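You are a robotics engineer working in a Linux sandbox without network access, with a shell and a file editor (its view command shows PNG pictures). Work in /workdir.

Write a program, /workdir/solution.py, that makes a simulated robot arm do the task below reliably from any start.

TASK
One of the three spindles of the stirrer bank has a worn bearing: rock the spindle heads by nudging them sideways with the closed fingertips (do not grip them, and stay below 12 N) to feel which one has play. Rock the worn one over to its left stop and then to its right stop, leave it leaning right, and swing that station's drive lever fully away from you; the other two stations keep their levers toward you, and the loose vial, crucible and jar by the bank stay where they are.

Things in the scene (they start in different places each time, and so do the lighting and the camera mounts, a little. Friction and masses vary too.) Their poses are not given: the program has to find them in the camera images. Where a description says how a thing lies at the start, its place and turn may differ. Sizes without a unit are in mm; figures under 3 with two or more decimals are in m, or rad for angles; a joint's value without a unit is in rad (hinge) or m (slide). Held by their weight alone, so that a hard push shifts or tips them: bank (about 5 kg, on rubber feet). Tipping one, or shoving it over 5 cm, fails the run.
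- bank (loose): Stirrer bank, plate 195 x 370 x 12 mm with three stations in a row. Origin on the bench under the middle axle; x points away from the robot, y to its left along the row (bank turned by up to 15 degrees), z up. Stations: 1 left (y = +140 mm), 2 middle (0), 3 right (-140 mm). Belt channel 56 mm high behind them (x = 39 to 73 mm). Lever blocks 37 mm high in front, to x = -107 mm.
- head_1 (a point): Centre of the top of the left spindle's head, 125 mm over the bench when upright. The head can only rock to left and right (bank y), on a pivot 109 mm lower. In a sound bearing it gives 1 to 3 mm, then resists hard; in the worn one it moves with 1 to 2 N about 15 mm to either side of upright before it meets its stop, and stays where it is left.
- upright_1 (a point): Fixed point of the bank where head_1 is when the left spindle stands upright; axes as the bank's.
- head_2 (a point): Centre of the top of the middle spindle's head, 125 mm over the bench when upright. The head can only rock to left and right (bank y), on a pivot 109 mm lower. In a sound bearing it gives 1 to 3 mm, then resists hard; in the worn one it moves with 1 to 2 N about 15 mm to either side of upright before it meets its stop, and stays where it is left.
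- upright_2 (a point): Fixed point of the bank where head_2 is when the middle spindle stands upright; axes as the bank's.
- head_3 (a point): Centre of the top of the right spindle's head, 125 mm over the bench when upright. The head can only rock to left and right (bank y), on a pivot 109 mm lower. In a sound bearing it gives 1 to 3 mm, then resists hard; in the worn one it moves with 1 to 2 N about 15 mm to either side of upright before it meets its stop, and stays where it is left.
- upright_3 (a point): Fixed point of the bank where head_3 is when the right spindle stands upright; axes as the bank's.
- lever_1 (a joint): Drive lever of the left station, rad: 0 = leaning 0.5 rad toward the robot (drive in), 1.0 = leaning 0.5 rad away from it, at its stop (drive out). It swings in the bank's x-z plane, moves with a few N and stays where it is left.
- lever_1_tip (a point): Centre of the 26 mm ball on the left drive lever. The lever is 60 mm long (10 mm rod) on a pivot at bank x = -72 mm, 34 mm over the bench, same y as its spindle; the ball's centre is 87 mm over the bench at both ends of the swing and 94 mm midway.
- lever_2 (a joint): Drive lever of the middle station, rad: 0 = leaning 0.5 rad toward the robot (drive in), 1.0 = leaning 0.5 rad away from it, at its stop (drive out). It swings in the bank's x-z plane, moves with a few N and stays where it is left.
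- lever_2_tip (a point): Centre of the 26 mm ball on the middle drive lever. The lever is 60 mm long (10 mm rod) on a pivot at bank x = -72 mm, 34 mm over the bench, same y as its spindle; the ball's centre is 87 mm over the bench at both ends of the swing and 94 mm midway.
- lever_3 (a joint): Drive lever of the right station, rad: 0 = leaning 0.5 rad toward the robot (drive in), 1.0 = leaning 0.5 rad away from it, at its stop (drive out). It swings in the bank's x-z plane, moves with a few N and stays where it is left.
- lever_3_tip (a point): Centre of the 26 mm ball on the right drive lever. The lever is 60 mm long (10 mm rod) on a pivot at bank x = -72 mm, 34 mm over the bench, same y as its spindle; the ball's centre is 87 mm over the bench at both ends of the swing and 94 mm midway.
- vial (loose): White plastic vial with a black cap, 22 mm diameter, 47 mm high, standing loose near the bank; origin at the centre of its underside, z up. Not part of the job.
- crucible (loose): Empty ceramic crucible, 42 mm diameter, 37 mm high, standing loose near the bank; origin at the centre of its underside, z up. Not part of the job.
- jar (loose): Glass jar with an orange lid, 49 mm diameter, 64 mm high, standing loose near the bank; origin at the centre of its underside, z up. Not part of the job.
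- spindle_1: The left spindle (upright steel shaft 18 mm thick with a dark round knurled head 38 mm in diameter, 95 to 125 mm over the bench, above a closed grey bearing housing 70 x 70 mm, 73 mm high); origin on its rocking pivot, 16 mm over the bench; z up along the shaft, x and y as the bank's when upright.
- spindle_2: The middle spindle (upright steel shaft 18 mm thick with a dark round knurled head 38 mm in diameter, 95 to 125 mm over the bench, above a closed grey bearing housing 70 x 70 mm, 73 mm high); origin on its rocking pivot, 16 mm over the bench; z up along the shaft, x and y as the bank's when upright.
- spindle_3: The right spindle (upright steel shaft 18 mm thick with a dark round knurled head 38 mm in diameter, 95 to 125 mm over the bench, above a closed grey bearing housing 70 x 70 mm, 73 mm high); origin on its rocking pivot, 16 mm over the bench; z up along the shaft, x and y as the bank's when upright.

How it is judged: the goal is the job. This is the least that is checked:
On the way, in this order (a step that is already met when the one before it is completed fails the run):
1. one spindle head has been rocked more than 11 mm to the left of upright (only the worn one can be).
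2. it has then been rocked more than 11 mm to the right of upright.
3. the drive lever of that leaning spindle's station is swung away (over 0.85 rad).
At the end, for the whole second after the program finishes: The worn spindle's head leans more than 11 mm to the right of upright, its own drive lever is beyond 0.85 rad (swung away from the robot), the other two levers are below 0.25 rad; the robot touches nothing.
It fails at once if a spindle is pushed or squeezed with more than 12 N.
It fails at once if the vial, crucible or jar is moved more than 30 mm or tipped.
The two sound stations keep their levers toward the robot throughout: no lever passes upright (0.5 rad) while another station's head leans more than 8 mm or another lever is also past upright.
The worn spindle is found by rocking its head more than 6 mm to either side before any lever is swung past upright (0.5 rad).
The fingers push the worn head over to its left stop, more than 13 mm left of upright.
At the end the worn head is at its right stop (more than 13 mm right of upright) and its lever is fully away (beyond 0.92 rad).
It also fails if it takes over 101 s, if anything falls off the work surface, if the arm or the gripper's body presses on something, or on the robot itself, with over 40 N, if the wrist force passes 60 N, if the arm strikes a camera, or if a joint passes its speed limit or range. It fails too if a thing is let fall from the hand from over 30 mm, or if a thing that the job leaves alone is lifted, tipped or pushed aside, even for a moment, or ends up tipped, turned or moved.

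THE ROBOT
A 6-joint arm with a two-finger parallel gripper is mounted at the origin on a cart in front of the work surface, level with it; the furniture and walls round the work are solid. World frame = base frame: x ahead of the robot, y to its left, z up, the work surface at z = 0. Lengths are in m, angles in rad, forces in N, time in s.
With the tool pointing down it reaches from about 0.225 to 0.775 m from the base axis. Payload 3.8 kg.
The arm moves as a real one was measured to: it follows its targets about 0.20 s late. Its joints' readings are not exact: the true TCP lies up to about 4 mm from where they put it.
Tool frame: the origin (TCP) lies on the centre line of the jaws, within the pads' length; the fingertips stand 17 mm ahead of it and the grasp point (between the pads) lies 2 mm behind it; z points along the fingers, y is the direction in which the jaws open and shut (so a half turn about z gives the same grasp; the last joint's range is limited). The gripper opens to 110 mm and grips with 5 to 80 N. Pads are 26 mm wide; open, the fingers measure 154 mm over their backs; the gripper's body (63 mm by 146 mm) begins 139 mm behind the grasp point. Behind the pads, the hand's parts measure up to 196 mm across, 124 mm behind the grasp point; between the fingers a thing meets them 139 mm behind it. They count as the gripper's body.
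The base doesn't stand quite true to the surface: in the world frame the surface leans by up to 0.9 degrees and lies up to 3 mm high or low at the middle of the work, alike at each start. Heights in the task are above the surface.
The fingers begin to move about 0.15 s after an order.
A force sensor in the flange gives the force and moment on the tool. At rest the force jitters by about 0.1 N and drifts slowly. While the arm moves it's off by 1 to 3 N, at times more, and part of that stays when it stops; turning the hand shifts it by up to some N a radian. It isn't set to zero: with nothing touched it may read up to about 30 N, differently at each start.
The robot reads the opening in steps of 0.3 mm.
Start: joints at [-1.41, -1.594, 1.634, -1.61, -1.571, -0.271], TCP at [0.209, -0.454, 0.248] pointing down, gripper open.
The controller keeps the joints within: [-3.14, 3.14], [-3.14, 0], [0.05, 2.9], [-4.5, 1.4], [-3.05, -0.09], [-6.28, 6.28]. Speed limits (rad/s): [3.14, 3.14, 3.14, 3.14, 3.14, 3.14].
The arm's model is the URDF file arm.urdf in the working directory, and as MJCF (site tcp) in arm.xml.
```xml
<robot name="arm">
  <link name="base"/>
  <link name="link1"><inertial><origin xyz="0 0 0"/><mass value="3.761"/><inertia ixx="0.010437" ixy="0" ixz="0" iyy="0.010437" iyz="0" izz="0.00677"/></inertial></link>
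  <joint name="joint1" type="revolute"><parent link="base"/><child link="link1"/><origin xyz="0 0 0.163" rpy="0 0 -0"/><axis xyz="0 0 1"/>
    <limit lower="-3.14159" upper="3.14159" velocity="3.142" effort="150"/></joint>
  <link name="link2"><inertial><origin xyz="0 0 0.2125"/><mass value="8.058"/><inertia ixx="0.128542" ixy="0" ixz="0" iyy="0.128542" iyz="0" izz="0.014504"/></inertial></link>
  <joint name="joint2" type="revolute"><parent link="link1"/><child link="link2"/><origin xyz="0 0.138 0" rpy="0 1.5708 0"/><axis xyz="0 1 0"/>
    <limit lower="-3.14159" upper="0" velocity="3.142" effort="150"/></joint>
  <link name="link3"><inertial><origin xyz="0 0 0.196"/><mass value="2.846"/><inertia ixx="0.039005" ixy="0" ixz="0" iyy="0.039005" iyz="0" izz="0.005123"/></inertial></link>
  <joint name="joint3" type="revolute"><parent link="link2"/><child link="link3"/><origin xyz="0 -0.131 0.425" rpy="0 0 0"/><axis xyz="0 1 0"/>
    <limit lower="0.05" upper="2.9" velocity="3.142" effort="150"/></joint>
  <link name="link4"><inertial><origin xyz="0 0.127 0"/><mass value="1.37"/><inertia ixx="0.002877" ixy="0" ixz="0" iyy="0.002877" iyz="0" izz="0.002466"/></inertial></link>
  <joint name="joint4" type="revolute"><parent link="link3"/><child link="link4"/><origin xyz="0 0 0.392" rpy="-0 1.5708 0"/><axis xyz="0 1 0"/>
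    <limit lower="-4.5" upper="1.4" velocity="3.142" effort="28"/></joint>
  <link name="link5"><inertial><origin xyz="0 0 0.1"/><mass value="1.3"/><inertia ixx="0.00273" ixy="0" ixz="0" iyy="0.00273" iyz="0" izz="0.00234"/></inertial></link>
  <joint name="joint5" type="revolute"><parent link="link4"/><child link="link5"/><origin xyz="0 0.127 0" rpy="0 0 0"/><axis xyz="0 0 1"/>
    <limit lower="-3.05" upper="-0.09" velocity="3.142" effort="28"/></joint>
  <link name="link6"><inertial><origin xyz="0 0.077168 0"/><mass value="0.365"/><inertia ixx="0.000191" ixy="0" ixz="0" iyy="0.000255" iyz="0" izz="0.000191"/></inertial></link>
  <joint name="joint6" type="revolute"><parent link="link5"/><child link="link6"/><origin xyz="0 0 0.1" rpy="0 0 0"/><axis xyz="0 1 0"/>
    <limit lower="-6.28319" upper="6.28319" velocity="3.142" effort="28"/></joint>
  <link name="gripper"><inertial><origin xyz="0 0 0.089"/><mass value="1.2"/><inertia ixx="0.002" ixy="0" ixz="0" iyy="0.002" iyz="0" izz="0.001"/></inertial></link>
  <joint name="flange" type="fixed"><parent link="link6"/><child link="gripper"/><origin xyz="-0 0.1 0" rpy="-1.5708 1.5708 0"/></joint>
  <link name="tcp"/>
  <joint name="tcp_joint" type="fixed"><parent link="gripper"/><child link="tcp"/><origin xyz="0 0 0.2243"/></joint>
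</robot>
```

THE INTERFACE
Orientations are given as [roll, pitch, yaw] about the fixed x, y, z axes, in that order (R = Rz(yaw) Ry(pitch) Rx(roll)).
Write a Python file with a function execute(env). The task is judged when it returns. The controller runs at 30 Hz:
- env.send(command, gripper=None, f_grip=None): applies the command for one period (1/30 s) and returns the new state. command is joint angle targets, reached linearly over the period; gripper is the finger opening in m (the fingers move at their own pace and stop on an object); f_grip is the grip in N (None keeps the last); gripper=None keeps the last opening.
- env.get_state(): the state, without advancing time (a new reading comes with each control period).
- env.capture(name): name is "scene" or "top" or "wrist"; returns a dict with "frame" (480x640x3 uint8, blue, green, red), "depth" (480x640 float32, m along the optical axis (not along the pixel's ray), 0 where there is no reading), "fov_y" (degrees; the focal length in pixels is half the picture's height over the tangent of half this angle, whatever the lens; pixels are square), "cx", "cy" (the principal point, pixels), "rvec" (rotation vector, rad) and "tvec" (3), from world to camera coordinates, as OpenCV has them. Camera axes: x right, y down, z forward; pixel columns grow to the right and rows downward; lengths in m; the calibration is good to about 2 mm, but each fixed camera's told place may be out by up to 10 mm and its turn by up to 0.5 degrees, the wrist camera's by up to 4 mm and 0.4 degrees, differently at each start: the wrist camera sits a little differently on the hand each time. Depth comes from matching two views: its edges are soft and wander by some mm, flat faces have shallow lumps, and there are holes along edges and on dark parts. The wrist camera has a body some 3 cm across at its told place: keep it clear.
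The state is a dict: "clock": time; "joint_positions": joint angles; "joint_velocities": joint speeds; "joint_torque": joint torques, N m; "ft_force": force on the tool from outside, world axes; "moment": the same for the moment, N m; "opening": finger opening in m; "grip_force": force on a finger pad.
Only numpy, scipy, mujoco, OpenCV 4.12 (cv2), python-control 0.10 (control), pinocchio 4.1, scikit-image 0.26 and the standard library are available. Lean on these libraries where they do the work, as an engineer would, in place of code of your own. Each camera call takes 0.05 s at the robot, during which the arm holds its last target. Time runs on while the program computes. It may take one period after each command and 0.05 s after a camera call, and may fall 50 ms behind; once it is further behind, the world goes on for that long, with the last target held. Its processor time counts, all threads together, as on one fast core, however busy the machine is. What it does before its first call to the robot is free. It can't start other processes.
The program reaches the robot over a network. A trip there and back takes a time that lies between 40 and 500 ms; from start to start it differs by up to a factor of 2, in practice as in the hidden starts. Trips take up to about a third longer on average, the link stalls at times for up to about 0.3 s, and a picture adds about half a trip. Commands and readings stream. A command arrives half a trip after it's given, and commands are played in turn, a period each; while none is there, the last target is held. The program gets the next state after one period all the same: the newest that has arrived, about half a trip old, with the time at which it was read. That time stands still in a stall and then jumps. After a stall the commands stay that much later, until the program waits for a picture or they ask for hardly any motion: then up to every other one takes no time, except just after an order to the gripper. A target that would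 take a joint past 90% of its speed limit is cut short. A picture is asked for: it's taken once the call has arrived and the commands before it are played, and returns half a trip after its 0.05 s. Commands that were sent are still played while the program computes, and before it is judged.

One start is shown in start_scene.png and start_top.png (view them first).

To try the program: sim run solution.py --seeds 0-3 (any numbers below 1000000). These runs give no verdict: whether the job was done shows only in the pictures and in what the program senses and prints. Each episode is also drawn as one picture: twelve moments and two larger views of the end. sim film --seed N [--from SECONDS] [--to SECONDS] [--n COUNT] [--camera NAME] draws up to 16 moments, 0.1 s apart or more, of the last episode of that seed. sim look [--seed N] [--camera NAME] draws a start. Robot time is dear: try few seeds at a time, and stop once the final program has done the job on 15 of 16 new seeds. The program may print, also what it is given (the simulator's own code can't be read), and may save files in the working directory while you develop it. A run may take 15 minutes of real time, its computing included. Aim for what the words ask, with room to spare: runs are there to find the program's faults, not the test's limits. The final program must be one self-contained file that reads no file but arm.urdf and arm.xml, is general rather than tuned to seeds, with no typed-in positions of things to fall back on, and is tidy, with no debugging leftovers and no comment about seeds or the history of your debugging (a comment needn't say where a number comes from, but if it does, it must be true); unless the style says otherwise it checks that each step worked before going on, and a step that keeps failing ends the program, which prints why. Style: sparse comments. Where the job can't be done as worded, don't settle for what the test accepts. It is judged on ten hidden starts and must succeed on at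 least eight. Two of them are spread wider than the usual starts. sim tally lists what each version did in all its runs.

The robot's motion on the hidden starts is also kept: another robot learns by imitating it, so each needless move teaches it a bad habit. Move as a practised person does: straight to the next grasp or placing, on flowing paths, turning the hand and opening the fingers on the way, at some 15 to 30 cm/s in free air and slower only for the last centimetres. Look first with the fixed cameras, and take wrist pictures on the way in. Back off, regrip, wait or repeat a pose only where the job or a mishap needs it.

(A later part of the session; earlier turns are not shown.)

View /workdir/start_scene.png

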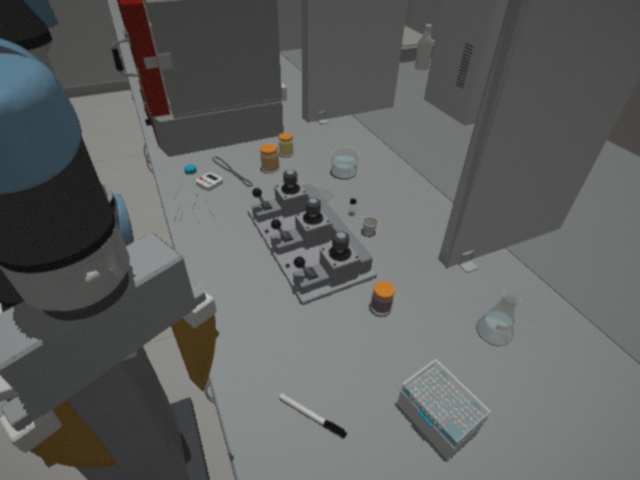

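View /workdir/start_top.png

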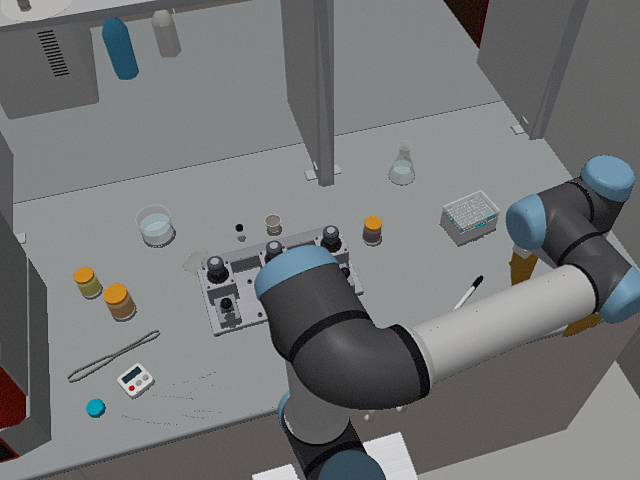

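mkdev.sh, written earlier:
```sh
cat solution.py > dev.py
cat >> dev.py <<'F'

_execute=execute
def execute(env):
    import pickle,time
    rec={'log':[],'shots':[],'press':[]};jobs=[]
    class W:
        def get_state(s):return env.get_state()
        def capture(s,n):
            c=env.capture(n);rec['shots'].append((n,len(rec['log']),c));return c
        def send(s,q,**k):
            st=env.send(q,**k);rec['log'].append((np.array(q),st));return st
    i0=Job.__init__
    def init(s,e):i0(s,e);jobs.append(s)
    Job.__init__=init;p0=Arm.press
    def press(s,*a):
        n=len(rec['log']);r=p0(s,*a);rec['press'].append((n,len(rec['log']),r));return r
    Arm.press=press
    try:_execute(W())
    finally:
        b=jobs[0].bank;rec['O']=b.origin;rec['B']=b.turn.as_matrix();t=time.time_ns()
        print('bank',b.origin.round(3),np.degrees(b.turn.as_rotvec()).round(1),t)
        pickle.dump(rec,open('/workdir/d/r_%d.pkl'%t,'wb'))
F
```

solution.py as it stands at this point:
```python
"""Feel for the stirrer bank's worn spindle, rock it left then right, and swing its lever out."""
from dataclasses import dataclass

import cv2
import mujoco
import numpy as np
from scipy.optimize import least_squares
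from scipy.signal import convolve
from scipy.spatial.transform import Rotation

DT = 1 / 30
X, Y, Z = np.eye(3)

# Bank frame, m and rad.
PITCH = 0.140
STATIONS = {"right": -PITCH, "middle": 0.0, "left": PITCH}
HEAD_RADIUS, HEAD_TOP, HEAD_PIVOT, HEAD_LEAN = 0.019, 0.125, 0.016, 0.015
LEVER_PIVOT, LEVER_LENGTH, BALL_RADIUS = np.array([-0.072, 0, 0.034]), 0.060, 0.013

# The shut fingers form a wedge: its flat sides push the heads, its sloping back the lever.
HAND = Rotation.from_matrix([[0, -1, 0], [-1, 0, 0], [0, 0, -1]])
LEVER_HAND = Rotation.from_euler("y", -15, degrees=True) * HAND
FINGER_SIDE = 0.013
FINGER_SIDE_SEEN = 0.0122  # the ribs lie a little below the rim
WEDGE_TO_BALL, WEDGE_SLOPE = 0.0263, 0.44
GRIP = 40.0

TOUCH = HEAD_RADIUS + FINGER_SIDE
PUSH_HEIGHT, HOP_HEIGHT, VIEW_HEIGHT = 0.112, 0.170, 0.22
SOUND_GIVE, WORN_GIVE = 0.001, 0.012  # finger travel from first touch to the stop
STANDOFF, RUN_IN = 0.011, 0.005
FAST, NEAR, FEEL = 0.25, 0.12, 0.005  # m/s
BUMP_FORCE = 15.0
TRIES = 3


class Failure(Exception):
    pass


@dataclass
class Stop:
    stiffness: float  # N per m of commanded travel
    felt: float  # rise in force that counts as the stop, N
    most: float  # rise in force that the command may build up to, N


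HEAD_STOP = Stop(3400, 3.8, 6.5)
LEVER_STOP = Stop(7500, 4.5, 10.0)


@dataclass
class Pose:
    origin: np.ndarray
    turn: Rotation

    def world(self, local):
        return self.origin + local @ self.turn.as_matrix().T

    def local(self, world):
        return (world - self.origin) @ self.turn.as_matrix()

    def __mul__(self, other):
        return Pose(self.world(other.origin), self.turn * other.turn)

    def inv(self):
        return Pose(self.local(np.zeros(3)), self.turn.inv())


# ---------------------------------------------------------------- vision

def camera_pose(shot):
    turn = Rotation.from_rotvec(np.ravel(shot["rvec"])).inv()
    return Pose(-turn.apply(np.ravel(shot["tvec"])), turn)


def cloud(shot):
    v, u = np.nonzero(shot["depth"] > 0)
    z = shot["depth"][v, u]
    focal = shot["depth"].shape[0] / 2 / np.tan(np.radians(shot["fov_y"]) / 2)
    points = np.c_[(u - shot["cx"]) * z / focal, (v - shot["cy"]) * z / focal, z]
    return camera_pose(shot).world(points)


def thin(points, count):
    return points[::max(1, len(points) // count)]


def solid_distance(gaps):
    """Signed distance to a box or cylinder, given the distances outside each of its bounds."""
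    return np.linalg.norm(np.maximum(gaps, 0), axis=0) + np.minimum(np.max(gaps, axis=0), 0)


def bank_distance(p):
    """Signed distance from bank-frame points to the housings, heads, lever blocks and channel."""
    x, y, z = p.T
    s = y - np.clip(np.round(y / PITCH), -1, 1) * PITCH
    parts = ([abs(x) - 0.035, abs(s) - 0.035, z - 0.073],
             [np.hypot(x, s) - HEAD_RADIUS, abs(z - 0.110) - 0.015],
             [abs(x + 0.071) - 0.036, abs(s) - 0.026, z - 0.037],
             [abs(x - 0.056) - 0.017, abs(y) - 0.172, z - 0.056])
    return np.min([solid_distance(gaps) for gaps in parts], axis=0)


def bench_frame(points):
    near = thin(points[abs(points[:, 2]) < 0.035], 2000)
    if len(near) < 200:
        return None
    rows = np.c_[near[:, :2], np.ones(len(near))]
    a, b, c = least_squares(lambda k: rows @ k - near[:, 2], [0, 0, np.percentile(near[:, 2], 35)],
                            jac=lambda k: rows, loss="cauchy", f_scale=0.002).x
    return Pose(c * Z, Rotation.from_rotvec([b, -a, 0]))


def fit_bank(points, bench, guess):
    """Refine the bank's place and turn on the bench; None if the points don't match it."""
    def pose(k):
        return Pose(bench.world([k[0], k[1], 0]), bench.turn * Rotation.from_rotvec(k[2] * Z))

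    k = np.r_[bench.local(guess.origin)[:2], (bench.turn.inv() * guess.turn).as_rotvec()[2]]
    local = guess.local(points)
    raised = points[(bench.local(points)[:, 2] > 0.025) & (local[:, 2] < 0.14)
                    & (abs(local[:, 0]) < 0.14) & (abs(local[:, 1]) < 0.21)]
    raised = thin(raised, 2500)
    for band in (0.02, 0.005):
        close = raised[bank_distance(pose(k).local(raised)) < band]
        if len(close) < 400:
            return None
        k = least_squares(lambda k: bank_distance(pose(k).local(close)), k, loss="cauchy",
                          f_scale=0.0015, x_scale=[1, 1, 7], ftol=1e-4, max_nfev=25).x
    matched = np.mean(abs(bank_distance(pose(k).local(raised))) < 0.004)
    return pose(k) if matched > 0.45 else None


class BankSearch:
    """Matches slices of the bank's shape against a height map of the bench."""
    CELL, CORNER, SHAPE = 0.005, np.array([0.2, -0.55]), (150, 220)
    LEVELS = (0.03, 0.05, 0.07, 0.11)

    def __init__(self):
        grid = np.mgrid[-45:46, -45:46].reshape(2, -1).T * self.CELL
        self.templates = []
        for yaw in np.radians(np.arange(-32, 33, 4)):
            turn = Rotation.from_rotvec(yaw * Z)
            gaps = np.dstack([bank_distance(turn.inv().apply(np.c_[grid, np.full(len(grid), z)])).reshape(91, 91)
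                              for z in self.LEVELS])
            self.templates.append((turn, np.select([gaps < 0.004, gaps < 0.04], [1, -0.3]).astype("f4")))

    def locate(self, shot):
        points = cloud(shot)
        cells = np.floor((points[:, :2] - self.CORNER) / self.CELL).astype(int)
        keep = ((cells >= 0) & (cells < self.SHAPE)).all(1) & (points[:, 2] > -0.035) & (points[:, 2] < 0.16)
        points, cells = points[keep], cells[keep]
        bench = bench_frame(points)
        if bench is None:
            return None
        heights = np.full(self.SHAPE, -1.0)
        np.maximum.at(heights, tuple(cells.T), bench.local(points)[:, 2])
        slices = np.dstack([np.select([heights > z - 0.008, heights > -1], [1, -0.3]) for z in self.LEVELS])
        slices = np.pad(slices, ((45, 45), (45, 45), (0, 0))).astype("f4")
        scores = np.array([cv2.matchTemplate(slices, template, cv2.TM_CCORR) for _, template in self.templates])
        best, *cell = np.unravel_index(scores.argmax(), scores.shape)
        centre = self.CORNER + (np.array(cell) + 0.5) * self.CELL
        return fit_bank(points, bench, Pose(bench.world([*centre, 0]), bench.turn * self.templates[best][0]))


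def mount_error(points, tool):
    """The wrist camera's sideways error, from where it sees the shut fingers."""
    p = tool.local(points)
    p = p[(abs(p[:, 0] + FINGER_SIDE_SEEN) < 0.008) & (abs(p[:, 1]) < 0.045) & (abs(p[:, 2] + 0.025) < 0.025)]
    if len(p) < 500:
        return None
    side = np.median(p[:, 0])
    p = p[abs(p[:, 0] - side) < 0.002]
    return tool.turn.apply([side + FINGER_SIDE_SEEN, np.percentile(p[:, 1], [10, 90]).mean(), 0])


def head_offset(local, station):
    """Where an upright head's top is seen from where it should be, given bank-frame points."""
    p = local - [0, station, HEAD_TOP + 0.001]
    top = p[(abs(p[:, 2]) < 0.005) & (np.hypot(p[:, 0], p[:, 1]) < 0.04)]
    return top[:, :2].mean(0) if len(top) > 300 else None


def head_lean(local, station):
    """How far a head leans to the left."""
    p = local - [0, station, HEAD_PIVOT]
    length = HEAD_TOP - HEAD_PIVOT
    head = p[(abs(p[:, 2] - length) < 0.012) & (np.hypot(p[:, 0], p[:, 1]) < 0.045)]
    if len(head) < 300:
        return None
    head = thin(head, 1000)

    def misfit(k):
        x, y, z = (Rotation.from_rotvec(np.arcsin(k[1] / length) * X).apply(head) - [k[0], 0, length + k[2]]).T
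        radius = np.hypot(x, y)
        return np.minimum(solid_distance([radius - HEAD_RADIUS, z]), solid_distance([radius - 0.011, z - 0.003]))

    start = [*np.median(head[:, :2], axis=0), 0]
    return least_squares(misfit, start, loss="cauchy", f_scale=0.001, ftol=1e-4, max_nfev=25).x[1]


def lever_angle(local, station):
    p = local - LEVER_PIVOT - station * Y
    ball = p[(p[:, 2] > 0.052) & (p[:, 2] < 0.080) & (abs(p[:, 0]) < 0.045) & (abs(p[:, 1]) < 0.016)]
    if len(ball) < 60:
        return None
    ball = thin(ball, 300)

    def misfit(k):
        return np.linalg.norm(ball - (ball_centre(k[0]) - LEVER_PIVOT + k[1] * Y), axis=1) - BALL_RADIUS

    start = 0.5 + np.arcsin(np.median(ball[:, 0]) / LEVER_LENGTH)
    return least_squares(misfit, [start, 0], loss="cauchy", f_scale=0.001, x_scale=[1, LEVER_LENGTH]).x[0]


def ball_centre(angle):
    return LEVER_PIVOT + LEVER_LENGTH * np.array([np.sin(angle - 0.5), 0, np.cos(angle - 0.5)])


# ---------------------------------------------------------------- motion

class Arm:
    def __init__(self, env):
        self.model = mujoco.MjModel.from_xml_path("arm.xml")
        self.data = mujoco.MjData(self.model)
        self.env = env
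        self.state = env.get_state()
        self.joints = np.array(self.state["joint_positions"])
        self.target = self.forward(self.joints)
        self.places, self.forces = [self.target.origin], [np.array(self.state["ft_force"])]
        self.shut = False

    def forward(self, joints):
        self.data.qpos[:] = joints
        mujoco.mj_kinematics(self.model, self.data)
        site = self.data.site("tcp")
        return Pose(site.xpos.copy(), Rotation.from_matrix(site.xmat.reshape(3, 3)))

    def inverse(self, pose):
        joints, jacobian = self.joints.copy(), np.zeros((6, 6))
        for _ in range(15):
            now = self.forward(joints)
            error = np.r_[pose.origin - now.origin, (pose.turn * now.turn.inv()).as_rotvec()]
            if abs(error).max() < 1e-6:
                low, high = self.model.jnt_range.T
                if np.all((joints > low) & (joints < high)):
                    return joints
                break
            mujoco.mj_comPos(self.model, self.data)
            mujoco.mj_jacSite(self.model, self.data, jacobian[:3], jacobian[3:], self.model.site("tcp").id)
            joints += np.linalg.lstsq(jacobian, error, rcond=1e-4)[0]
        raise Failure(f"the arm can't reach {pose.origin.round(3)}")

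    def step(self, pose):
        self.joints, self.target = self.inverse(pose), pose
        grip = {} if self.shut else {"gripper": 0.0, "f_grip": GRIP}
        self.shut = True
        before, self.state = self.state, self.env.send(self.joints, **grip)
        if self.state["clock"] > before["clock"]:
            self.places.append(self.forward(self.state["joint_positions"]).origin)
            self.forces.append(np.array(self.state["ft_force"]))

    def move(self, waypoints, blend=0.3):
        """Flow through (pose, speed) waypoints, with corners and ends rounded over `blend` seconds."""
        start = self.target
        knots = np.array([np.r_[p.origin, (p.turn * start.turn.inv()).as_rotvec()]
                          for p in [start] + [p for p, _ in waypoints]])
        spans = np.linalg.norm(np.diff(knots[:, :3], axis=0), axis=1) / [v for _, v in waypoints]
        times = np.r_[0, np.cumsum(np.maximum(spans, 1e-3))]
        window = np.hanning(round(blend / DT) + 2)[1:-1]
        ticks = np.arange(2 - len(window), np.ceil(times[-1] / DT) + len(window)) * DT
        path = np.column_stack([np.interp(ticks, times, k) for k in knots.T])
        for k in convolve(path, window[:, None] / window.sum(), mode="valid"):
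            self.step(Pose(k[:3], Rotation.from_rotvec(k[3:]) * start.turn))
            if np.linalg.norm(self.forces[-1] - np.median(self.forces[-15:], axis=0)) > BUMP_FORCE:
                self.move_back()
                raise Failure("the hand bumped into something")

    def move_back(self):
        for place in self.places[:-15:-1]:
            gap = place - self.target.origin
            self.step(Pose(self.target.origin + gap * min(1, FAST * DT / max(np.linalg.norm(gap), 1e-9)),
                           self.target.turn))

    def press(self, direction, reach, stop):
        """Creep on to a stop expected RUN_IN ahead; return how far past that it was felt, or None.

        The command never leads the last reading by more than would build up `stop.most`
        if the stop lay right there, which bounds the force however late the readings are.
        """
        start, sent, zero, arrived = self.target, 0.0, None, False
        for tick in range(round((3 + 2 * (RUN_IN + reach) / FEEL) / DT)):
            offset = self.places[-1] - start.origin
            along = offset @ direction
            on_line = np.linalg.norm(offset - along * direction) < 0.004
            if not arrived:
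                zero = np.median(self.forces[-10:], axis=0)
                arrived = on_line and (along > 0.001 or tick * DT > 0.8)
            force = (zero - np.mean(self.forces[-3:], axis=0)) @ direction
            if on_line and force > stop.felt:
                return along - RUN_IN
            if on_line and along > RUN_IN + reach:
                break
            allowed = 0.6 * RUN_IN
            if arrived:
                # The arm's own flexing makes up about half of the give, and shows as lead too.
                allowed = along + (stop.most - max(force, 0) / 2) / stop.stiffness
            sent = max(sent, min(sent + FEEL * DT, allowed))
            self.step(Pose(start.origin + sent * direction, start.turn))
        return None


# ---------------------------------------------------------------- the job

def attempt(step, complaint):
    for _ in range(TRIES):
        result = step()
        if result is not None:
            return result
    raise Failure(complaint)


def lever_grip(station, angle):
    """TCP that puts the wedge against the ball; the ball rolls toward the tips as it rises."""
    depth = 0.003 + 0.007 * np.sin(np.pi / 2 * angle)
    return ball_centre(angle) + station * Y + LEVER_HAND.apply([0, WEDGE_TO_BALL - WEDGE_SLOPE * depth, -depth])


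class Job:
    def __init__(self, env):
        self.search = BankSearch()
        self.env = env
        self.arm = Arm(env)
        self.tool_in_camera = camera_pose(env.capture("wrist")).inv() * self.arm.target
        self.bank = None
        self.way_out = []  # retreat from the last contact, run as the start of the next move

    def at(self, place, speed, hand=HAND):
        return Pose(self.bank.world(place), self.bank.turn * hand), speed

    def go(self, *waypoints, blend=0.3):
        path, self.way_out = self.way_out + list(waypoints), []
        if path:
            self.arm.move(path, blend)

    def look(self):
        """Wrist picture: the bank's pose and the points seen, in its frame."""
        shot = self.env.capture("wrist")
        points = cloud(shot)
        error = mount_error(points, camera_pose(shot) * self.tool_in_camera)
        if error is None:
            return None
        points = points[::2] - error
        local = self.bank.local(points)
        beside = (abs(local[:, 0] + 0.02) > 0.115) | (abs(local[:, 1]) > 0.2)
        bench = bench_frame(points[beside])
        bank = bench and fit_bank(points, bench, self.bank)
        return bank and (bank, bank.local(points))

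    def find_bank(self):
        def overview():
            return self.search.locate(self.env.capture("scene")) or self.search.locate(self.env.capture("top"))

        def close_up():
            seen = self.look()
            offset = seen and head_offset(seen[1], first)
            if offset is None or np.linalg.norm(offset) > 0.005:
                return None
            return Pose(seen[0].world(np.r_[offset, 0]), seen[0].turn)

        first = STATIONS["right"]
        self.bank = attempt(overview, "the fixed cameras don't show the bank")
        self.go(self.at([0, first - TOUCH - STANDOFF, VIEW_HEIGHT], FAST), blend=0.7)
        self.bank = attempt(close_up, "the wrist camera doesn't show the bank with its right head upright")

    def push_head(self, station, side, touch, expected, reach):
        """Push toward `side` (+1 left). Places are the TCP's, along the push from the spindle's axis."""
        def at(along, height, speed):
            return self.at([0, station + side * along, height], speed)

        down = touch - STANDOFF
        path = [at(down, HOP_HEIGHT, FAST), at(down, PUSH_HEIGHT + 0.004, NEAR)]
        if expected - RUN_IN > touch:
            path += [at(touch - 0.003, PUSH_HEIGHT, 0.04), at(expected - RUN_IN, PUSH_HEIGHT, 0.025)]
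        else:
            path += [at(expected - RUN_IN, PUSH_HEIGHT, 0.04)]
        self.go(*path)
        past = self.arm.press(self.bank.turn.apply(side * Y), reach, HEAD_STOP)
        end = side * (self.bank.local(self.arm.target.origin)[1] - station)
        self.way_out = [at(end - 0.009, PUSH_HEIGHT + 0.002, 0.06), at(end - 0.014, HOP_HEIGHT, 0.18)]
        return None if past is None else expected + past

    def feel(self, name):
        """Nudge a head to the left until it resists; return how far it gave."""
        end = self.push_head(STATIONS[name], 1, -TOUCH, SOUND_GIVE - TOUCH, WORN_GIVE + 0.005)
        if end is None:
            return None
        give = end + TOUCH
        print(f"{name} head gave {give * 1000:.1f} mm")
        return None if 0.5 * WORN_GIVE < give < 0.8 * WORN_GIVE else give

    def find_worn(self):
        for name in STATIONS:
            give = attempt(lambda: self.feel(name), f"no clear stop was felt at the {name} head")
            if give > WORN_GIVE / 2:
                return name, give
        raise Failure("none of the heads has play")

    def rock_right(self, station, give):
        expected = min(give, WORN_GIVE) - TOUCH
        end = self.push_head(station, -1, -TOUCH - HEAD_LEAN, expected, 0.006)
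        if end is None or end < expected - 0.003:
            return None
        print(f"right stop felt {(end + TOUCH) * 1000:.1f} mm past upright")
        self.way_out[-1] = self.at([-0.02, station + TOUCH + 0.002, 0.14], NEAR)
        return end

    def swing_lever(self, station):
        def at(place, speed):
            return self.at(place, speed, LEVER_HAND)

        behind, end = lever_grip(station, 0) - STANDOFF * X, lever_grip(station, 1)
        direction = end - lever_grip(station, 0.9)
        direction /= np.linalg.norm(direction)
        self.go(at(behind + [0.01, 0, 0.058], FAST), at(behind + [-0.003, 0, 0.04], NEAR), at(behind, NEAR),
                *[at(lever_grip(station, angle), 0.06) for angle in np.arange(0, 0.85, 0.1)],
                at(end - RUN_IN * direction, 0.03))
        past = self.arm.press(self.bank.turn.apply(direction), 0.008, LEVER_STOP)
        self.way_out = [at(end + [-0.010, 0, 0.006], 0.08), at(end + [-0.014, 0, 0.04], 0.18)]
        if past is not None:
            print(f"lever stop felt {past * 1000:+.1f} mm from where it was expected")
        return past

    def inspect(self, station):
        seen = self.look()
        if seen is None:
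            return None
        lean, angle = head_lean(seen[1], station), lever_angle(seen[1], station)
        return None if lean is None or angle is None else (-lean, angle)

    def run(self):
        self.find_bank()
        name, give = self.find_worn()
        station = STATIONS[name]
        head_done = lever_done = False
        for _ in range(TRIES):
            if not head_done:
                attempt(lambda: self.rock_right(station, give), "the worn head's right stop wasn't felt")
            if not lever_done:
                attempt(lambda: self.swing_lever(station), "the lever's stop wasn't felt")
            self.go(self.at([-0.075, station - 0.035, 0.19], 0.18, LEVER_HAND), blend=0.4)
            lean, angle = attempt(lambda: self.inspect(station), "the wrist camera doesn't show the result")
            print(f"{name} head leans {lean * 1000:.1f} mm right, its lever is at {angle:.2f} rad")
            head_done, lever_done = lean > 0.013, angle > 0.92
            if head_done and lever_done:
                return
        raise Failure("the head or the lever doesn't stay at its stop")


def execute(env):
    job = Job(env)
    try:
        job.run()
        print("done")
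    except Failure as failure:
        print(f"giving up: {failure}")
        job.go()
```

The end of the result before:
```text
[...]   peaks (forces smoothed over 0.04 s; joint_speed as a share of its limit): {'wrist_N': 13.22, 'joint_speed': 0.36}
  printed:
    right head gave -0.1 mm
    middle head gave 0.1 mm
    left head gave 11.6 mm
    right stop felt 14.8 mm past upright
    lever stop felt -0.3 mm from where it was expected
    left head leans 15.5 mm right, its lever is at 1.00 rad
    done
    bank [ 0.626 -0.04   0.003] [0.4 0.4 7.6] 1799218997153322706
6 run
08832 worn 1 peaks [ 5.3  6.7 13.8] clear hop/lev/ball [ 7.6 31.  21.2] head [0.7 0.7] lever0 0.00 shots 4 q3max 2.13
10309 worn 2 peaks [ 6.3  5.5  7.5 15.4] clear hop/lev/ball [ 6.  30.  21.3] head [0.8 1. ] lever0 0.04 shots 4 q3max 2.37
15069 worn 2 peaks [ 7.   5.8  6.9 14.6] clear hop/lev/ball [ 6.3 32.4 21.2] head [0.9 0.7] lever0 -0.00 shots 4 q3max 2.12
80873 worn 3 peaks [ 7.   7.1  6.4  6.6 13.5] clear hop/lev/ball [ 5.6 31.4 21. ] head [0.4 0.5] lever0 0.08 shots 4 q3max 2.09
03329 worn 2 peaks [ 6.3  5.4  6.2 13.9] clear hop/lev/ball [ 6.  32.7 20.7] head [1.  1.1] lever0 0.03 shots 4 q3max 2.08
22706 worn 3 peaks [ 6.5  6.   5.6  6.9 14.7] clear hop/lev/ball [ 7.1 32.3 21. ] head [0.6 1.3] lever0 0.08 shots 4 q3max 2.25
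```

```bash
cd /workdir; python - <<'E'
s=open('solution.py').read()
s=s.replace('''def lever_grip(station, angle):''','''def lever_tcp(station, angle):''').replace('lever_grip','lever_tcp')
s=s.replace("FINGER_SIDE_SEEN = 0.0122  # the ribs lie a little below the rim","FINGER_SIDE_SEEN = 0.0122  # the ribbed side as the depth camera sees it")
open('solution.py','w').write(s)
E
sed -n '/^# -* motion/,$p' solution.py; sim run solution.py --seeds 100-107 | grep -v drawn
```

```text
# ---------------------------------------------------------------- motion

class Arm:
    def __init__(self, env):
        self.model = mujoco.MjModel.from_xml_path("arm.xml")
        self.data = mujoco.MjData(self.model)
        self.env = env
        self.state = env.get_state()
        self.joints = np.array(self.state["joint_positions"])
        self.target = self.forward(self.joints)
        self.places, self.forces = [self.target.origin], [np.array(self.state["ft_force"])]
        self.shut = False

    def forward(self, joints):
        self.data.qpos[:] = joints
        mujoco.mj_kinematics(self.model, self.data)
        site = self.data.site("tcp")
        return Pose(site.xpos.copy(), Rotation.from_matrix(site.xmat.reshape(3, 3)))

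    def inverse(self, pose):
        joints, jacobian = self.joints.copy(), np.zeros((6, 6))
        for _ in range(15):
            now = self.forward(joints)
            error = np.r_[pose.origin - now.origin, (pose.turn * now.turn.inv()).as_rotvec()]
            if abs(error).max() < 1e-6:
                low, high = self.model.jnt_range.T
                if np.all((joints > low) & (joints < high)):
                    return joints
                break
            mujoco.mj_comPos(self.model, self.data)
            mujoco.mj_jacSite(self.model, self.data, jacobian[:3], jacobian[3:], self.model.site("tcp").id)
            joints += np.linalg.lstsq(jacobian, error, rcond=1e-4)[0]
        raise Failure(f"the arm can't reach {pose.origin.round(3)}")

    def step(self, pose):
        self.joints, self.target = self.inverse(pose), pose
        grip = {} if self.shut else {"gripper": 0.0, "f_grip": GRIP}
        self.shut = True
        before, self.state = self.state, self.env.send(self.joints, **grip)
        if self.state["clock"] > before["clock"]:
            self.places.append(self.forward(self.state["joint_positions"]).origin)
            self.forces.append(np.array(self.state["ft_force"]))

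    def move(self, waypoints, blend=0.3):
        """Flow through (pose, speed) waypoints, with corners and ends rounded over `blend` seconds."""
        start = self.target
        knots = np.array([np.r_[p.origin, (p.turn * start.turn.inv()).as_rotvec()]
                          for p in [start] + [p for p, _ in waypoints]])
        spans = np.linalg.norm(np.diff(knots[:, :3], axis=0), axis=1) / [v for _, v in waypoints]
        times = np.r_[0, np.cumsum(np.maximum(spans, 1e-3))]
        window = np.hanning(round(blend / DT) + 2)[1:-1]
        ticks = np.arange(2 - len(window), np.ceil(times[-1] / DT) + len(window)) * DT
        path = np.column_stack([np.interp(ticks, times, k) for k in knots.T])
        for k in convolve(path, window[:, None] / window.sum(), mode="valid"):
            self.step(Pose(k[:3], Rotation.from_rotvec(k[3:]) * start.turn))
            if np.linalg.norm(self.forces[-1] - np.median(self.forces[-15:], axis=0)) > BUMP_FORCE:
                self.move_back()
                raise Failure("the hand bumped into something")

    def move_back(self):
        for place in self.places[:-15:-1]:
            gap = place - self.target.origin
            self.step(Pose(self.target.origin + gap * min(1, FAST * DT / max(np.linalg.norm(gap), 1e-9)),
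                           self.target.turn))

    def press(self, direction, reach, stop):
        """Creep on to a stop expected RUN_IN ahead; return how far past that it was felt, or None.

        The command never leads the last reading by more than would build up `stop.most`
        if the stop lay right there, which bounds the force however late the readings are.
        """
        start, sent, zero, arrived = self.target, 0.0, None, False
        for tick in range(round((3 + 2 * (RUN_IN + reach) / FEEL) / DT)):
            offset = self.places[-1] - start.origin
            along = offset @ direction
            on_line = np.linalg.norm(offset - along * direction) < 0.004
            if not arrived:
                zero = np.median(self.forces[-10:], axis=0)
                arrived = on_line and (along > 0.001 or tick * DT > 0.8)
            force = (zero - np.mean(self.forces[-3:], axis=0)) @ direction
            if on_line and force > stop.felt:
                return along - RUN_IN
            if on_line and along > RUN_IN + reach:
                break
            allowed = 0.6 * RUN_IN
            if arrived:
                # The arm's own flexing makes up about half of the give, and shows as lead too.
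                allowed = along + (stop.most - max(force, 0) / 2) / stop.stiffness
            sent = max(sent, min(sent + FEEL * DT, allowed))
            self.step(Pose(start.origin + sent * direction, start.turn))
        return None


# ---------------------------------------------------------------- the job

def attempt(step, complaint):
    for _ in range(TRIES):
        result = step()
        if result is not None:
            return result
    raise Failure(complaint)


def lever_tcp(station, angle):
    """TCP that puts the wedge against the ball; the ball rolls toward the tips as it rises."""
    depth = 0.003 + 0.007 * np.sin(np.pi / 2 * angle)
    return ball_centre(angle) + station * Y + LEVER_HAND.apply([0, WEDGE_TO_BALL - WEDGE_SLOPE * depth, -depth])


class Job:
    def __init__(self, env):
        self.search = BankSearch()
        self.env = env
        self.arm = Arm(env)
        self.tool_in_camera = camera_pose(env.capture("wrist")).inv() * self.arm.target
        self.bank = None
        self.way_out = []  # retreat from the last contact, run as the start of the next move

    def at(self, place, speed, hand=HAND):
        return Pose(self.bank.world(place), self.bank.turn * hand), speed

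    def go(self, *waypoints, blend=0.3):
        path, self.way_out = self.way_out + list(waypoints), []
        if path:
            self.arm.move(path, blend)

    def look(self):
        """Wrist picture: the bank's pose and the points seen, in its frame."""
        shot = self.env.capture("wrist")
        points = cloud(shot)
        error = mount_error(points, camera_pose(shot) * self.tool_in_camera)
        if error is None:
            return None
        points = points[::2] - error
        local = self.bank.local(points)
        beside = (abs(local[:, 0] + 0.02) > 0.115) | (abs(local[:, 1]) > 0.2)
        bench = bench_frame(points[beside])
        bank = bench and fit_bank(points, bench, self.bank)
        return bank and (bank, bank.local(points))

    def find_bank(self):
        def overview():
            return self.search.locate(self.env.capture("scene")) or self.search.locate(self.env.capture("top"))

        def close_up():
            seen = self.look()
            offset = seen and head_offset(seen[1], first)
            if offset is None or np.linalg.norm(offset) > 0.005:
                return None
            return Pose(seen[0].world(np.r_[offset, 0]), seen[0].turn)

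        first = STATIONS["right"]
        self.bank = attempt(overview, "the fixed cameras don't show the bank")
        self.go(self.at([0, first - TOUCH - STANDOFF, VIEW_HEIGHT], FAST), blend=0.7)
        self.bank = attempt(close_up, "the wrist camera doesn't show the bank with its right head upright")

    def push_head(self, station, side, touch, expected, reach):
        """Push toward `side` (+1 left). Places are the TCP's, along the push from the spindle's axis."""
        def at(along, height, speed):
            return self.at([0, station + side * along, height], speed)

        down = touch - STANDOFF
        path = [at(down, HOP_HEIGHT, FAST), at(down, PUSH_HEIGHT + 0.004, NEAR)]
        if expected - RUN_IN > touch:
            path += [at(touch - 0.003, PUSH_HEIGHT, 0.04), at(expected - RUN_IN, PUSH_HEIGHT, 0.025)]
        else:
            path += [at(expected - RUN_IN, PUSH_HEIGHT, 0.04)]
        self.go(*path)
        past = self.arm.press(self.bank.turn.apply(side * Y), reach, HEAD_STOP)
        end = side * (self.bank.local(self.arm.target.origin)[1] - station)
        self.way_out = [at(end - 0.009, PUSH_HEIGHT + 0.002, 0.06), at(end - 0.014, HOP_HEIGHT, 0.18)]
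        return None if past is None else expected + past

    def feel(self, name):
        """Nudge a head to the left until it resists; return how far it gave."""
        end = self.push_head(STATIONS[name], 1, -TOUCH, SOUND_GIVE - TOUCH, WORN_GIVE + 0.005)
        if end is None:
            return None
        give = end + TOUCH
        print(f"{name} head gave {give * 1000:.1f} mm")
        return None if 0.5 * WORN_GIVE < give < 0.8 * WORN_GIVE else give

    def find_worn(self):
        for name in STATIONS:
            give = attempt(lambda: self.feel(name), f"no clear stop was felt at the {name} head")
            if give > WORN_GIVE / 2:
                return name, give
        raise Failure("none of the heads has play")

    def rock_right(self, station, give):
        expected = min(give, WORN_GIVE) - TOUCH
        end = self.push_head(station, -1, -TOUCH - HEAD_LEAN, expected, 0.006)
        if end is None or end < expected - 0.003:
            return None
        print(f"right stop felt {(end + TOUCH) * 1000:.1f} mm past upright")
        self.way_out[-1] = self.at([-0.02, station + TOUCH + 0.002, 0.14], NEAR)
        return end

    def swing_lever(self, station):
        def at(place, speed):
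            return self.at(place, speed, LEVER_HAND)

        behind, end = lever_tcp(station, 0) - STANDOFF * X, lever_tcp(station, 1)
        direction = end - lever_tcp(station, 0.9)
        direction /= np.linalg.norm(direction)
        self.go(at(behind + [0.01, 0, 0.058], FAST), at(behind + [-0.003, 0, 0.04], NEAR), at(behind, NEAR),
                *[at(lever_tcp(station, angle), 0.06) for angle in np.arange(0, 0.85, 0.1)],
                at(end - RUN_IN * direction, 0.03))
        past = self.arm.press(self.bank.turn.apply(direction), 0.008, LEVER_STOP)
        self.way_out = [at(end + [-0.010, 0, 0.006], 0.08), at(end + [-0.014, 0, 0.04], 0.18)]
        if past is not None:
            print(f"lever stop felt {past * 1000:+.1f} mm from where it was expected")
        return past

    def inspect(self, station):
        seen = self.look()
        if seen is None:
            return None
        lean, angle = head_lean(seen[1], station), lever_angle(seen[1], station)
        return None if lean is None or angle is None else (-lean, angle)

    def run(self):
        self.find_bank()
        name, give = self.find_worn()
        station = STATIONS[name]
        head_done = lever_done = False
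        for _ in range(TRIES):
            if not head_done:
                attempt(lambda: self.rock_right(station, give), "the worn head's right stop wasn't felt")
            if not lever_done:
                attempt(lambda: self.swing_lever(station), "the lever's stop wasn't felt")
            self.go(self.at([-0.075, station - 0.035, 0.19], 0.18, LEVER_HAND), blend=0.4)
            lean, angle = attempt(lambda: self.inspect(station), "the wrist camera doesn't show the result")
            print(f"{name} head leans {lean * 1000:.1f} mm right, its lever is at {angle:.2f} rad")
            head_done, lever_done = lean > 0.013, angle > 0.92
            if head_done and lever_done:
                return
        raise Failure("the head or the lever doesn't stay at its stop")


def execute(env):
    job = Job(env)
    try:
        job.run()
        print("done")
    except Failure as failure:
        print(f"giving up: {failure}")
        job.go()
seed 100: ran (23.67 s, 0.16 s of it while the program computed)
  peaks (forces smoothed over 0.04 s; joint_speed as a share of its limit): {'wrist_N': 13.93, 'joint_speed': 0.39}
  printed:
    right head gave 1.0 mm
    middle head gave 12.5 mm
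    right stop felt 13.7 mm past upright
    lever stop felt +0.1 mm from where it was expected
    middle head leans 16.1 mm right, its lever is at 1.00 rad
    done
seed 101: ran (21.87 s, 0.2 s of it while the program computed)
  peaks (forces smoothed over 0.04 s; joint_speed as a share of its limit): {'wrist_N': 13.08, 'joint_speed': 0.34}
  printed:
    right head gave 12.4 mm
    right stop felt 13.8 mm past upright
    lever stop felt +1.3 mm from where it was expected
    right head leans 15.4 mm right, its lever is at 1.00 rad
    done
seed 102: ran (25.42 s, 0.13 s of it while the program computed)
  peaks (forces smoothed over 0.04 s; joint_speed as a share of its limit): {'wrist_N': 11.08, 'joint_speed': 0.38}
  printed:
    right head gave 1.6 mm
    middle head gave 12.9 mm
    right stop felt 12.9 mm past upright
    lever stop felt +0.8 mm from where it was expected
    middle head leans 15.9 mm right, its lever is at 1.00 rad
    done
seed 103: ran (29.5 s, 0.16 s of it while the program computed)
  peaks (forces smoothed over 0.04 s; joint_speed as a share of its limit): {'wrist_N': 13.39, 'joint_speed': 0.4}
  printed:
    right head gave 1.3 mm
    middle head gave 1.5 mm
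    left head gave 12.7 mm
    right stop felt 13.3 mm past upright
    lever stop felt -0.6 mm from where it was expected
    left head leans 15.2 mm right, its lever is at 0.99 rad
    done
seed 104: ran (25.9 s, 0.14 s of it while the program computed)
  peaks (forces smoothed over 0.04 s; joint_speed as a share of its limit): {'wrist_N': 14.19, 'joint_speed': 0.34}
  printed:
    right head gave 0.7 mm
    middle head gave 12.0 mm
    right stop felt 14.1 mm past upright
    lever stop felt -0.1 mm from where it was expected
    middle head leans 15.9 mm right, its lever is at 1.00 rad
    done
seed 105: ran (21.44 s, 0.16 s of it while the program computed)
  peaks (forces smoothed over 0.04 s; joint_speed as a share of its limit): {'wrist_N': 13.86, 'joint_speed': 0.32}
  printed:
    right head gave 12.1 mm
    right stop felt 14.0 mm past upright
    lever stop felt +1.9 mm from where it was expected
    right head leans 16.1 mm right, its lever is at 1.00 rad
    done
seed 106: ran (26.81 s, 0.17 s of it while the program computed)
  peaks (forces smoothed over 0.04 s; joint_speed as a share of its limit): {'wrist_N': 14.21, 'joint_speed': 0.41}
  printed:
    right head gave 1.2 mm
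    middle head gave 12.6 mm
    right stop felt 13.6 mm past upright
    lever stop felt +0.9 mm from where it was expected
    middle head leans 15.9 mm right, its lever is at 1.00 rad
    done
seed 107: ran (28.25 s, 0.23 s of it while the program computed)
  peaks (forces smoothed over 0.04 s; joint_speed as a share of its limit): {'wrist_N': 11.01, 'joint_speed': 0.39}
  printed:
    right head gave 0.5 mm
    middle head gave 0.8 mm
    left head gave 12.2 mm
    right stop felt 13.6 mm past upright
    lever stop felt +2.2 mm from where it was expected
    left head leans 15.0 mm right, its lever is at 1.00 rad
    done
8 run
```

```bash
cd /workdir; sim run solution.py --seeds 108-115 | grep -v -e printed; sim tally
```

```text
seed 108: ran (27.96 s, 0.21 s of it while the program computed)
  peaks (forces smoothed over 0.04 s; joint_speed as a share of its limit): {'wrist_N': 13.06, 'joint_speed': 0.33}
    right head gave 1.2 mm
    middle head gave 1.5 mm
    left head gave 12.8 mm
    right stop felt 13.2 mm past upright
    lever stop felt -0.6 mm from where it was expected
    left head leans 15.8 mm right, its lever is at 1.00 rad
    done
seed 109: ran (28.72 s, 0.08 s of it while the program computed)
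  peaks (forces smoothed over 0.04 s; joint_speed as a share of its limit): {'wrist_N': 12.72, 'joint_speed': 0.41}
    right head gave 0.3 mm
    middle head gave 0.6 mm
    left head gave 11.9 mm
    right stop felt 13.8 mm past upright
    lever stop felt -0.7 mm from where it was expected
    left head leans 14.7 mm right, its lever is at 0.99 rad
    done
seed 110: ran (25.46 s, 0.21 s of it while the program computed)
  peaks (forces smoothed over 0.04 s; joint_speed as a share of its limit): {'wrist_N': 14.49, 'joint_speed': 0.34}
    right head gave 0.8 mm
    middle head gave 12.4 mm
    right stop felt 14.1 mm past upright
    lever stop felt +1.1 mm from where it was expected
    middle head leans 16.2 mm right, its lever is at 1.00 rad
    done
seed 111: ran (22.01 s, 0.17 s of it while the program computed)
  peaks (forces smoothed over 0.04 s; joint_speed as a share of its limit): {'wrist_N': 11.78, 'joint_speed': 0.4}
    right head gave 11.4 mm
    right stop felt 14.4 mm past upright
    lever stop felt +1.7 mm from where it was expected
    right head leans 16.1 mm right, its lever is at 0.99 rad
    done
seed 112: ran (25.36 s, 0.11 s of it while the program computed)
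  peaks (forces smoothed over 0.04 s; joint_speed as a share of its limit): {'wrist_N': 13.86, 'joint_speed': 0.36}
    right head gave 1.0 mm
    middle head gave 12.5 mm
    right stop felt 13.5 mm past upright
    lever stop felt +0.9 mm from where it was expected
    middle head leans 16.3 mm right, its lever is at 0.99 rad
    done
seed 113: ran (21.63 s, 0.13 s of it while the program computed)
  peaks (forces smoothed over 0.04 s; joint_speed as a share of its limit): {'wrist_N': 12.58, 'joint_speed': 0.34}
    right head gave 12.3 mm
    right stop felt 13.6 mm past upright
    lever stop felt +0.2 mm from where it was expected
    right head leans 16.1 mm right, its lever is at 1.00 rad
    done
seed 114: ran (27.55 s, 0.2 s of it while the program computed)
  peaks (forces smoothed over 0.04 s; joint_speed as a share of its limit): {'wrist_N': 10.41, 'joint_speed': 0.38}
    right head gave 0.2 mm
    middle head gave 11.4 mm
    right stop felt 14.5 mm past upright
    lever stop felt +0.8 mm from where it was expected
    middle head leans 16.1 mm right, its lever is at 1.00 rad
    done
seed 115: ran (20.92 s, 0.16 s of it while the program computed)
  peaks (forces smoothed over 0.04 s; joint_speed as a share of its limit): {'wrist_N': 11.17, 'joint_speed': 0.4}
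    right head gave 11.2 mm
    right stop felt 14.5 mm past upright
    lever stop felt +0.5 mm from where it was expected
    right head leans 16.2 mm right, its lever is at 1.00 rad
    done
seed 108 drawn, picture: /workdir/pics/film_36_108.png
seed 109 drawn, picture: /workdir/pics/film_36_109.png
seed 110 drawn, picture: /workdir/pics/film_36_110.png
seed 111 drawn, picture: /workdir/pics/film_36_111.png
seed 112 drawn, picture: /workdir/pics/film_36_112.png
seed 113 drawn, picture: /workdir/pics/film_36_113.png
seed 114 drawn, picture: /workdir/pics/film_36_114.png
seed 115 drawn, picture: /workdir/pics/film_36_115.png
8 run
version 1, grab.py: 4 runs, on seeds 0-3; peak wrist force 0 N, highest fall 0 mm, largest shift of a thing to be left alone 0 mm
version 2, e1.py: 2 runs, on seeds 1-2; peak wrist force 1 N, highest fall 0 mm, largest shift of a thing to be left alone 0 mm
version 3, e2.py: 2 runs, on seeds 1-2; peak wrist force 41 N, highest fall 0 mm, largest shift of a thing to be left alone 2 mm
version 4, dev.py: 2 runs, on seeds 0-1; peak wrist force 15 N, highest fall 0 mm, largest shift of a thing to be left alone 0 mm
version 5, dev.py: 4 runs, on seeds 0-3; peak wrist force 14 N, highest fall 0 mm, largest shift of a thing to be left alone 0 mm
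version 6, dev.py: 6 runs, on seeds 4-9; peak wrist force 15 N, highest fall 0 mm, largest shift of a thing to be left alone 0 mm
version 7, solution.py as it stands: 16 runs, on seeds 100-115; peak wrist force 14 N, highest fall 0 mm, largest shift of a thing to be left alone 0 mm
```

View /workdir/pics/film_36_109.png

```bash
cd /workdir; python - <<'E'
import cv2,glob,numpy as np
ims=[]
for s in range(100,116):
    im=cv2.imread(glob.glob('pics/film_*_%d.png'%s)[0]);ims.append(cv2.resize(im[675:,:600],(440,330)))
cv2.imwrite('a.png',np.vstack([np.hstack(ims[i:i+4]) for i in range(0,16,4)]))
E
rm -rf d dev.py e1.py e2.py ed*.py grab*.py base.py loc.py u.py a.py b.py t.py st.py pl.py mkdev.sh b.png __pycache__; mv a.png pics/ends.png; ls
```

View /workdir/pics/ends.png

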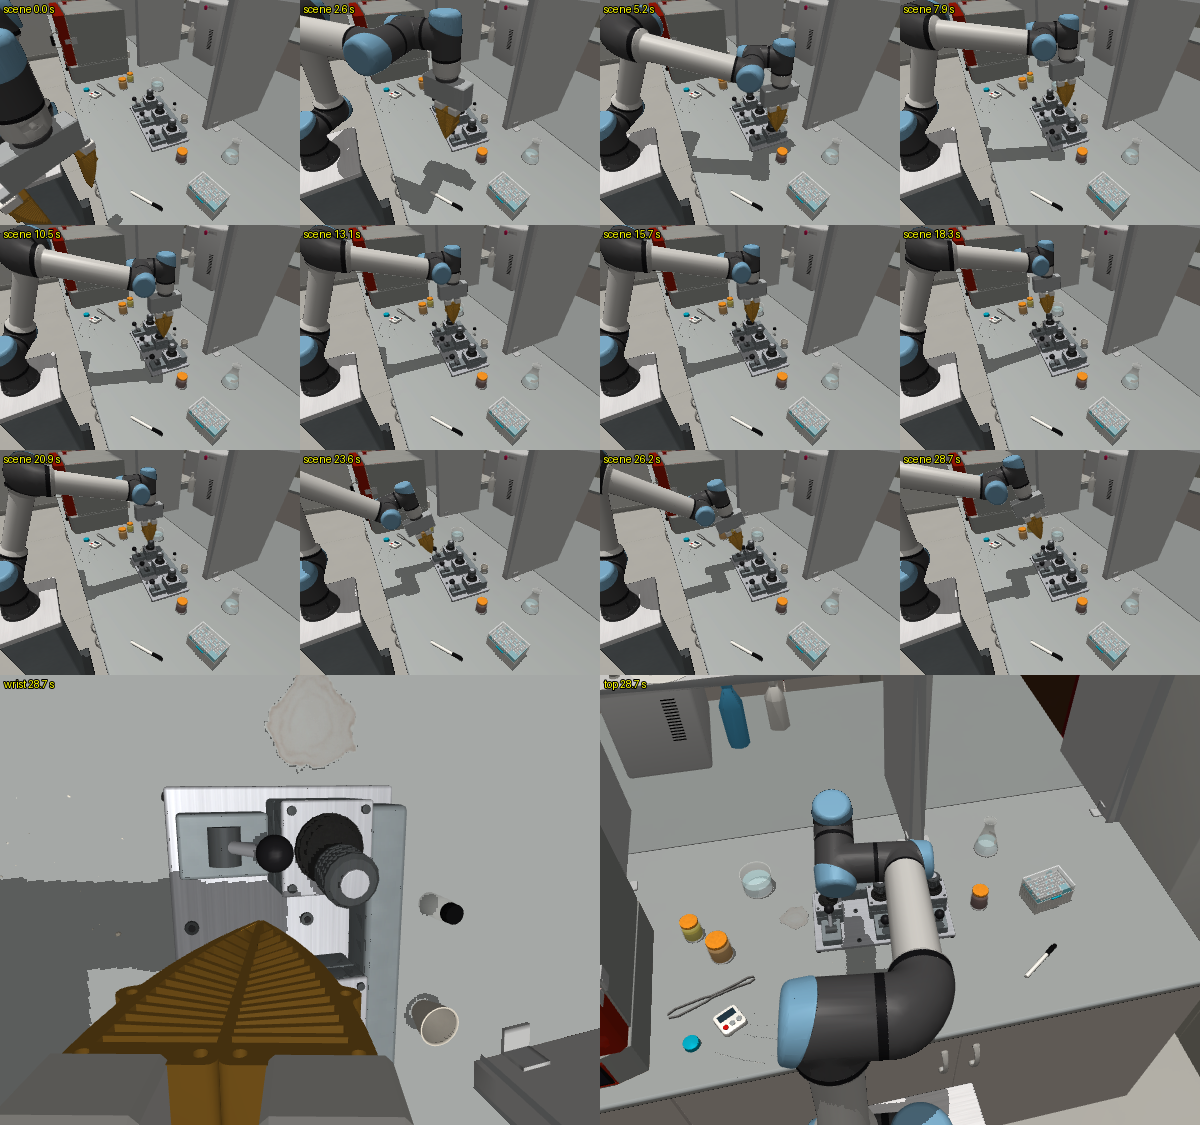

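```text
arm.urdf
arm.xml
pics
solution.py
start_scene.png
start_top.png
```

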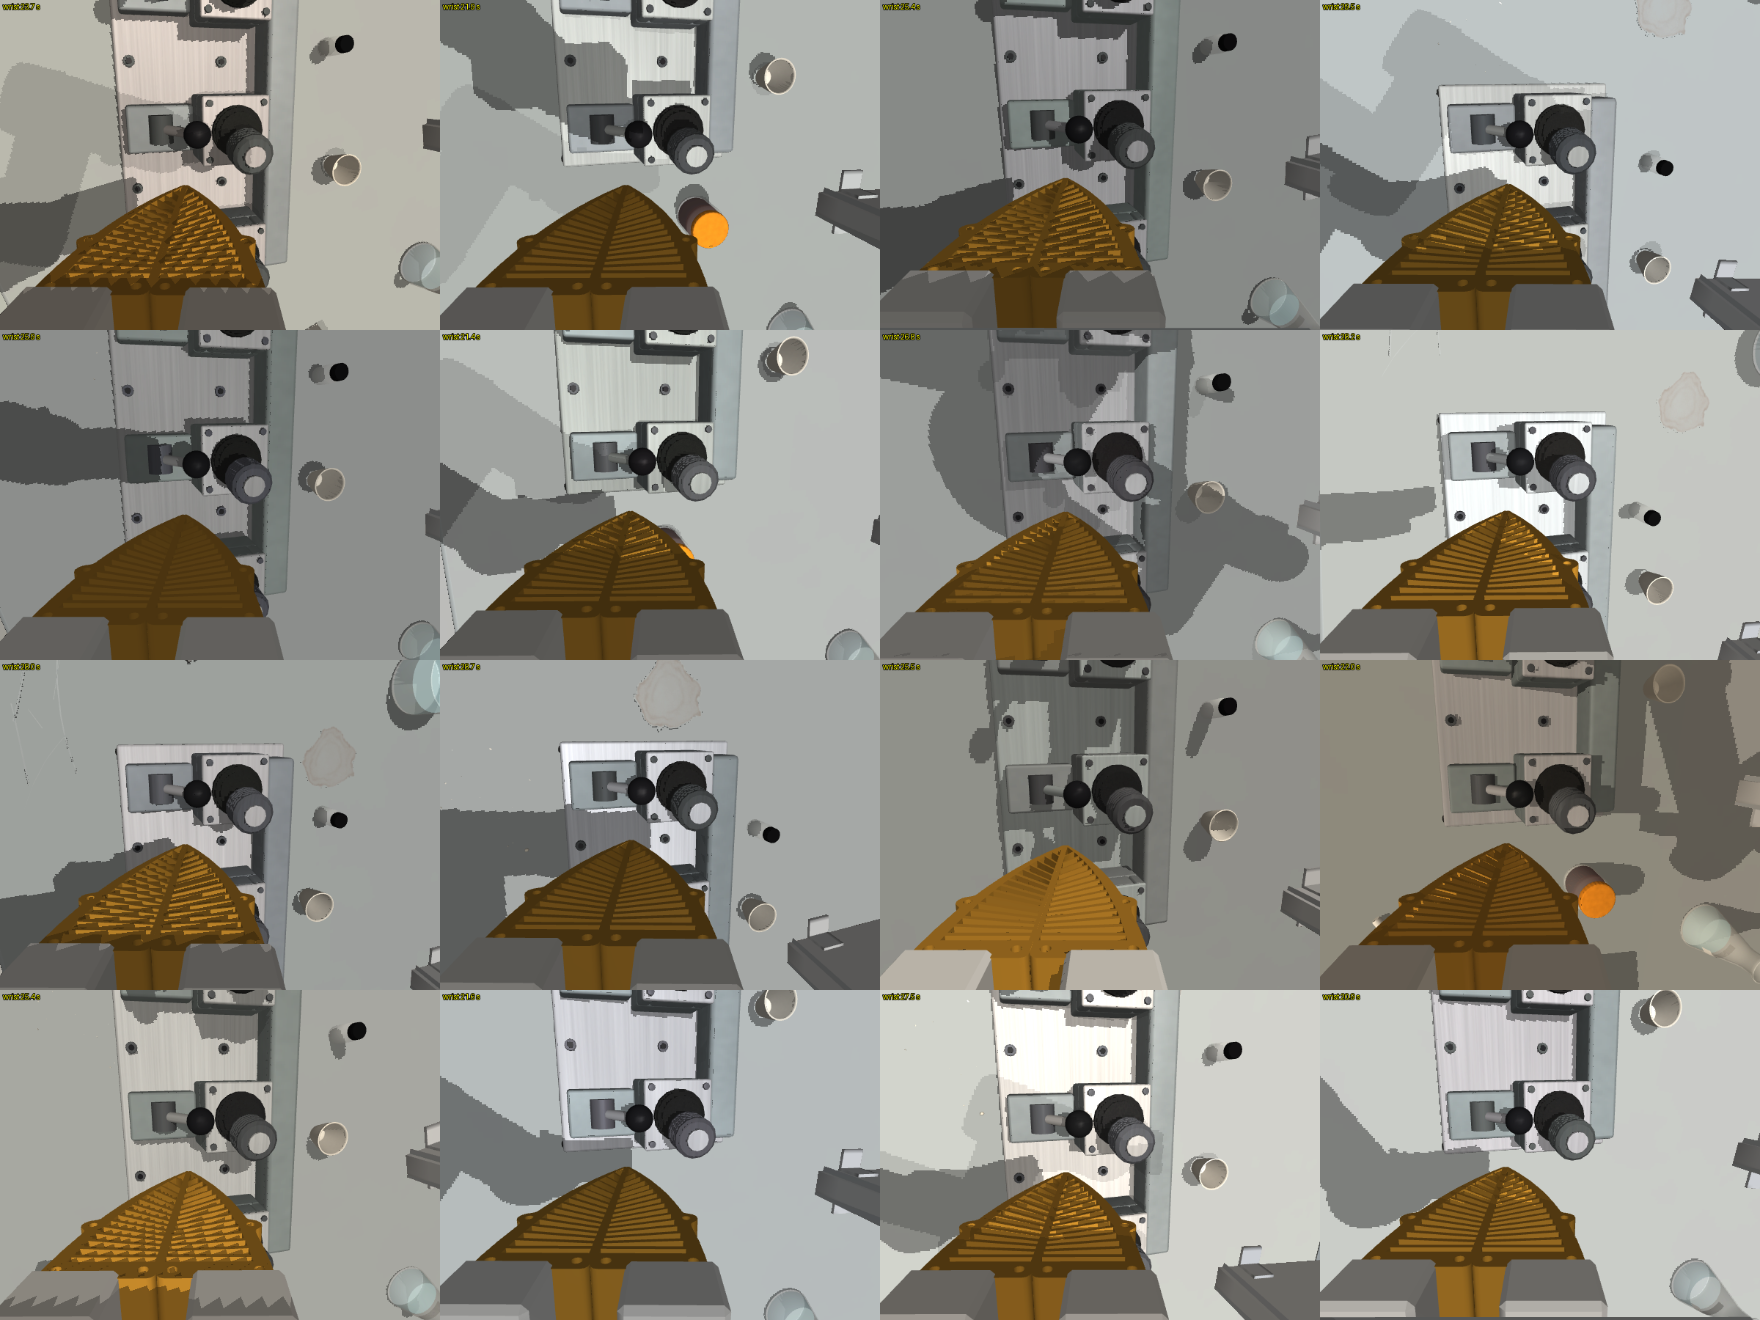

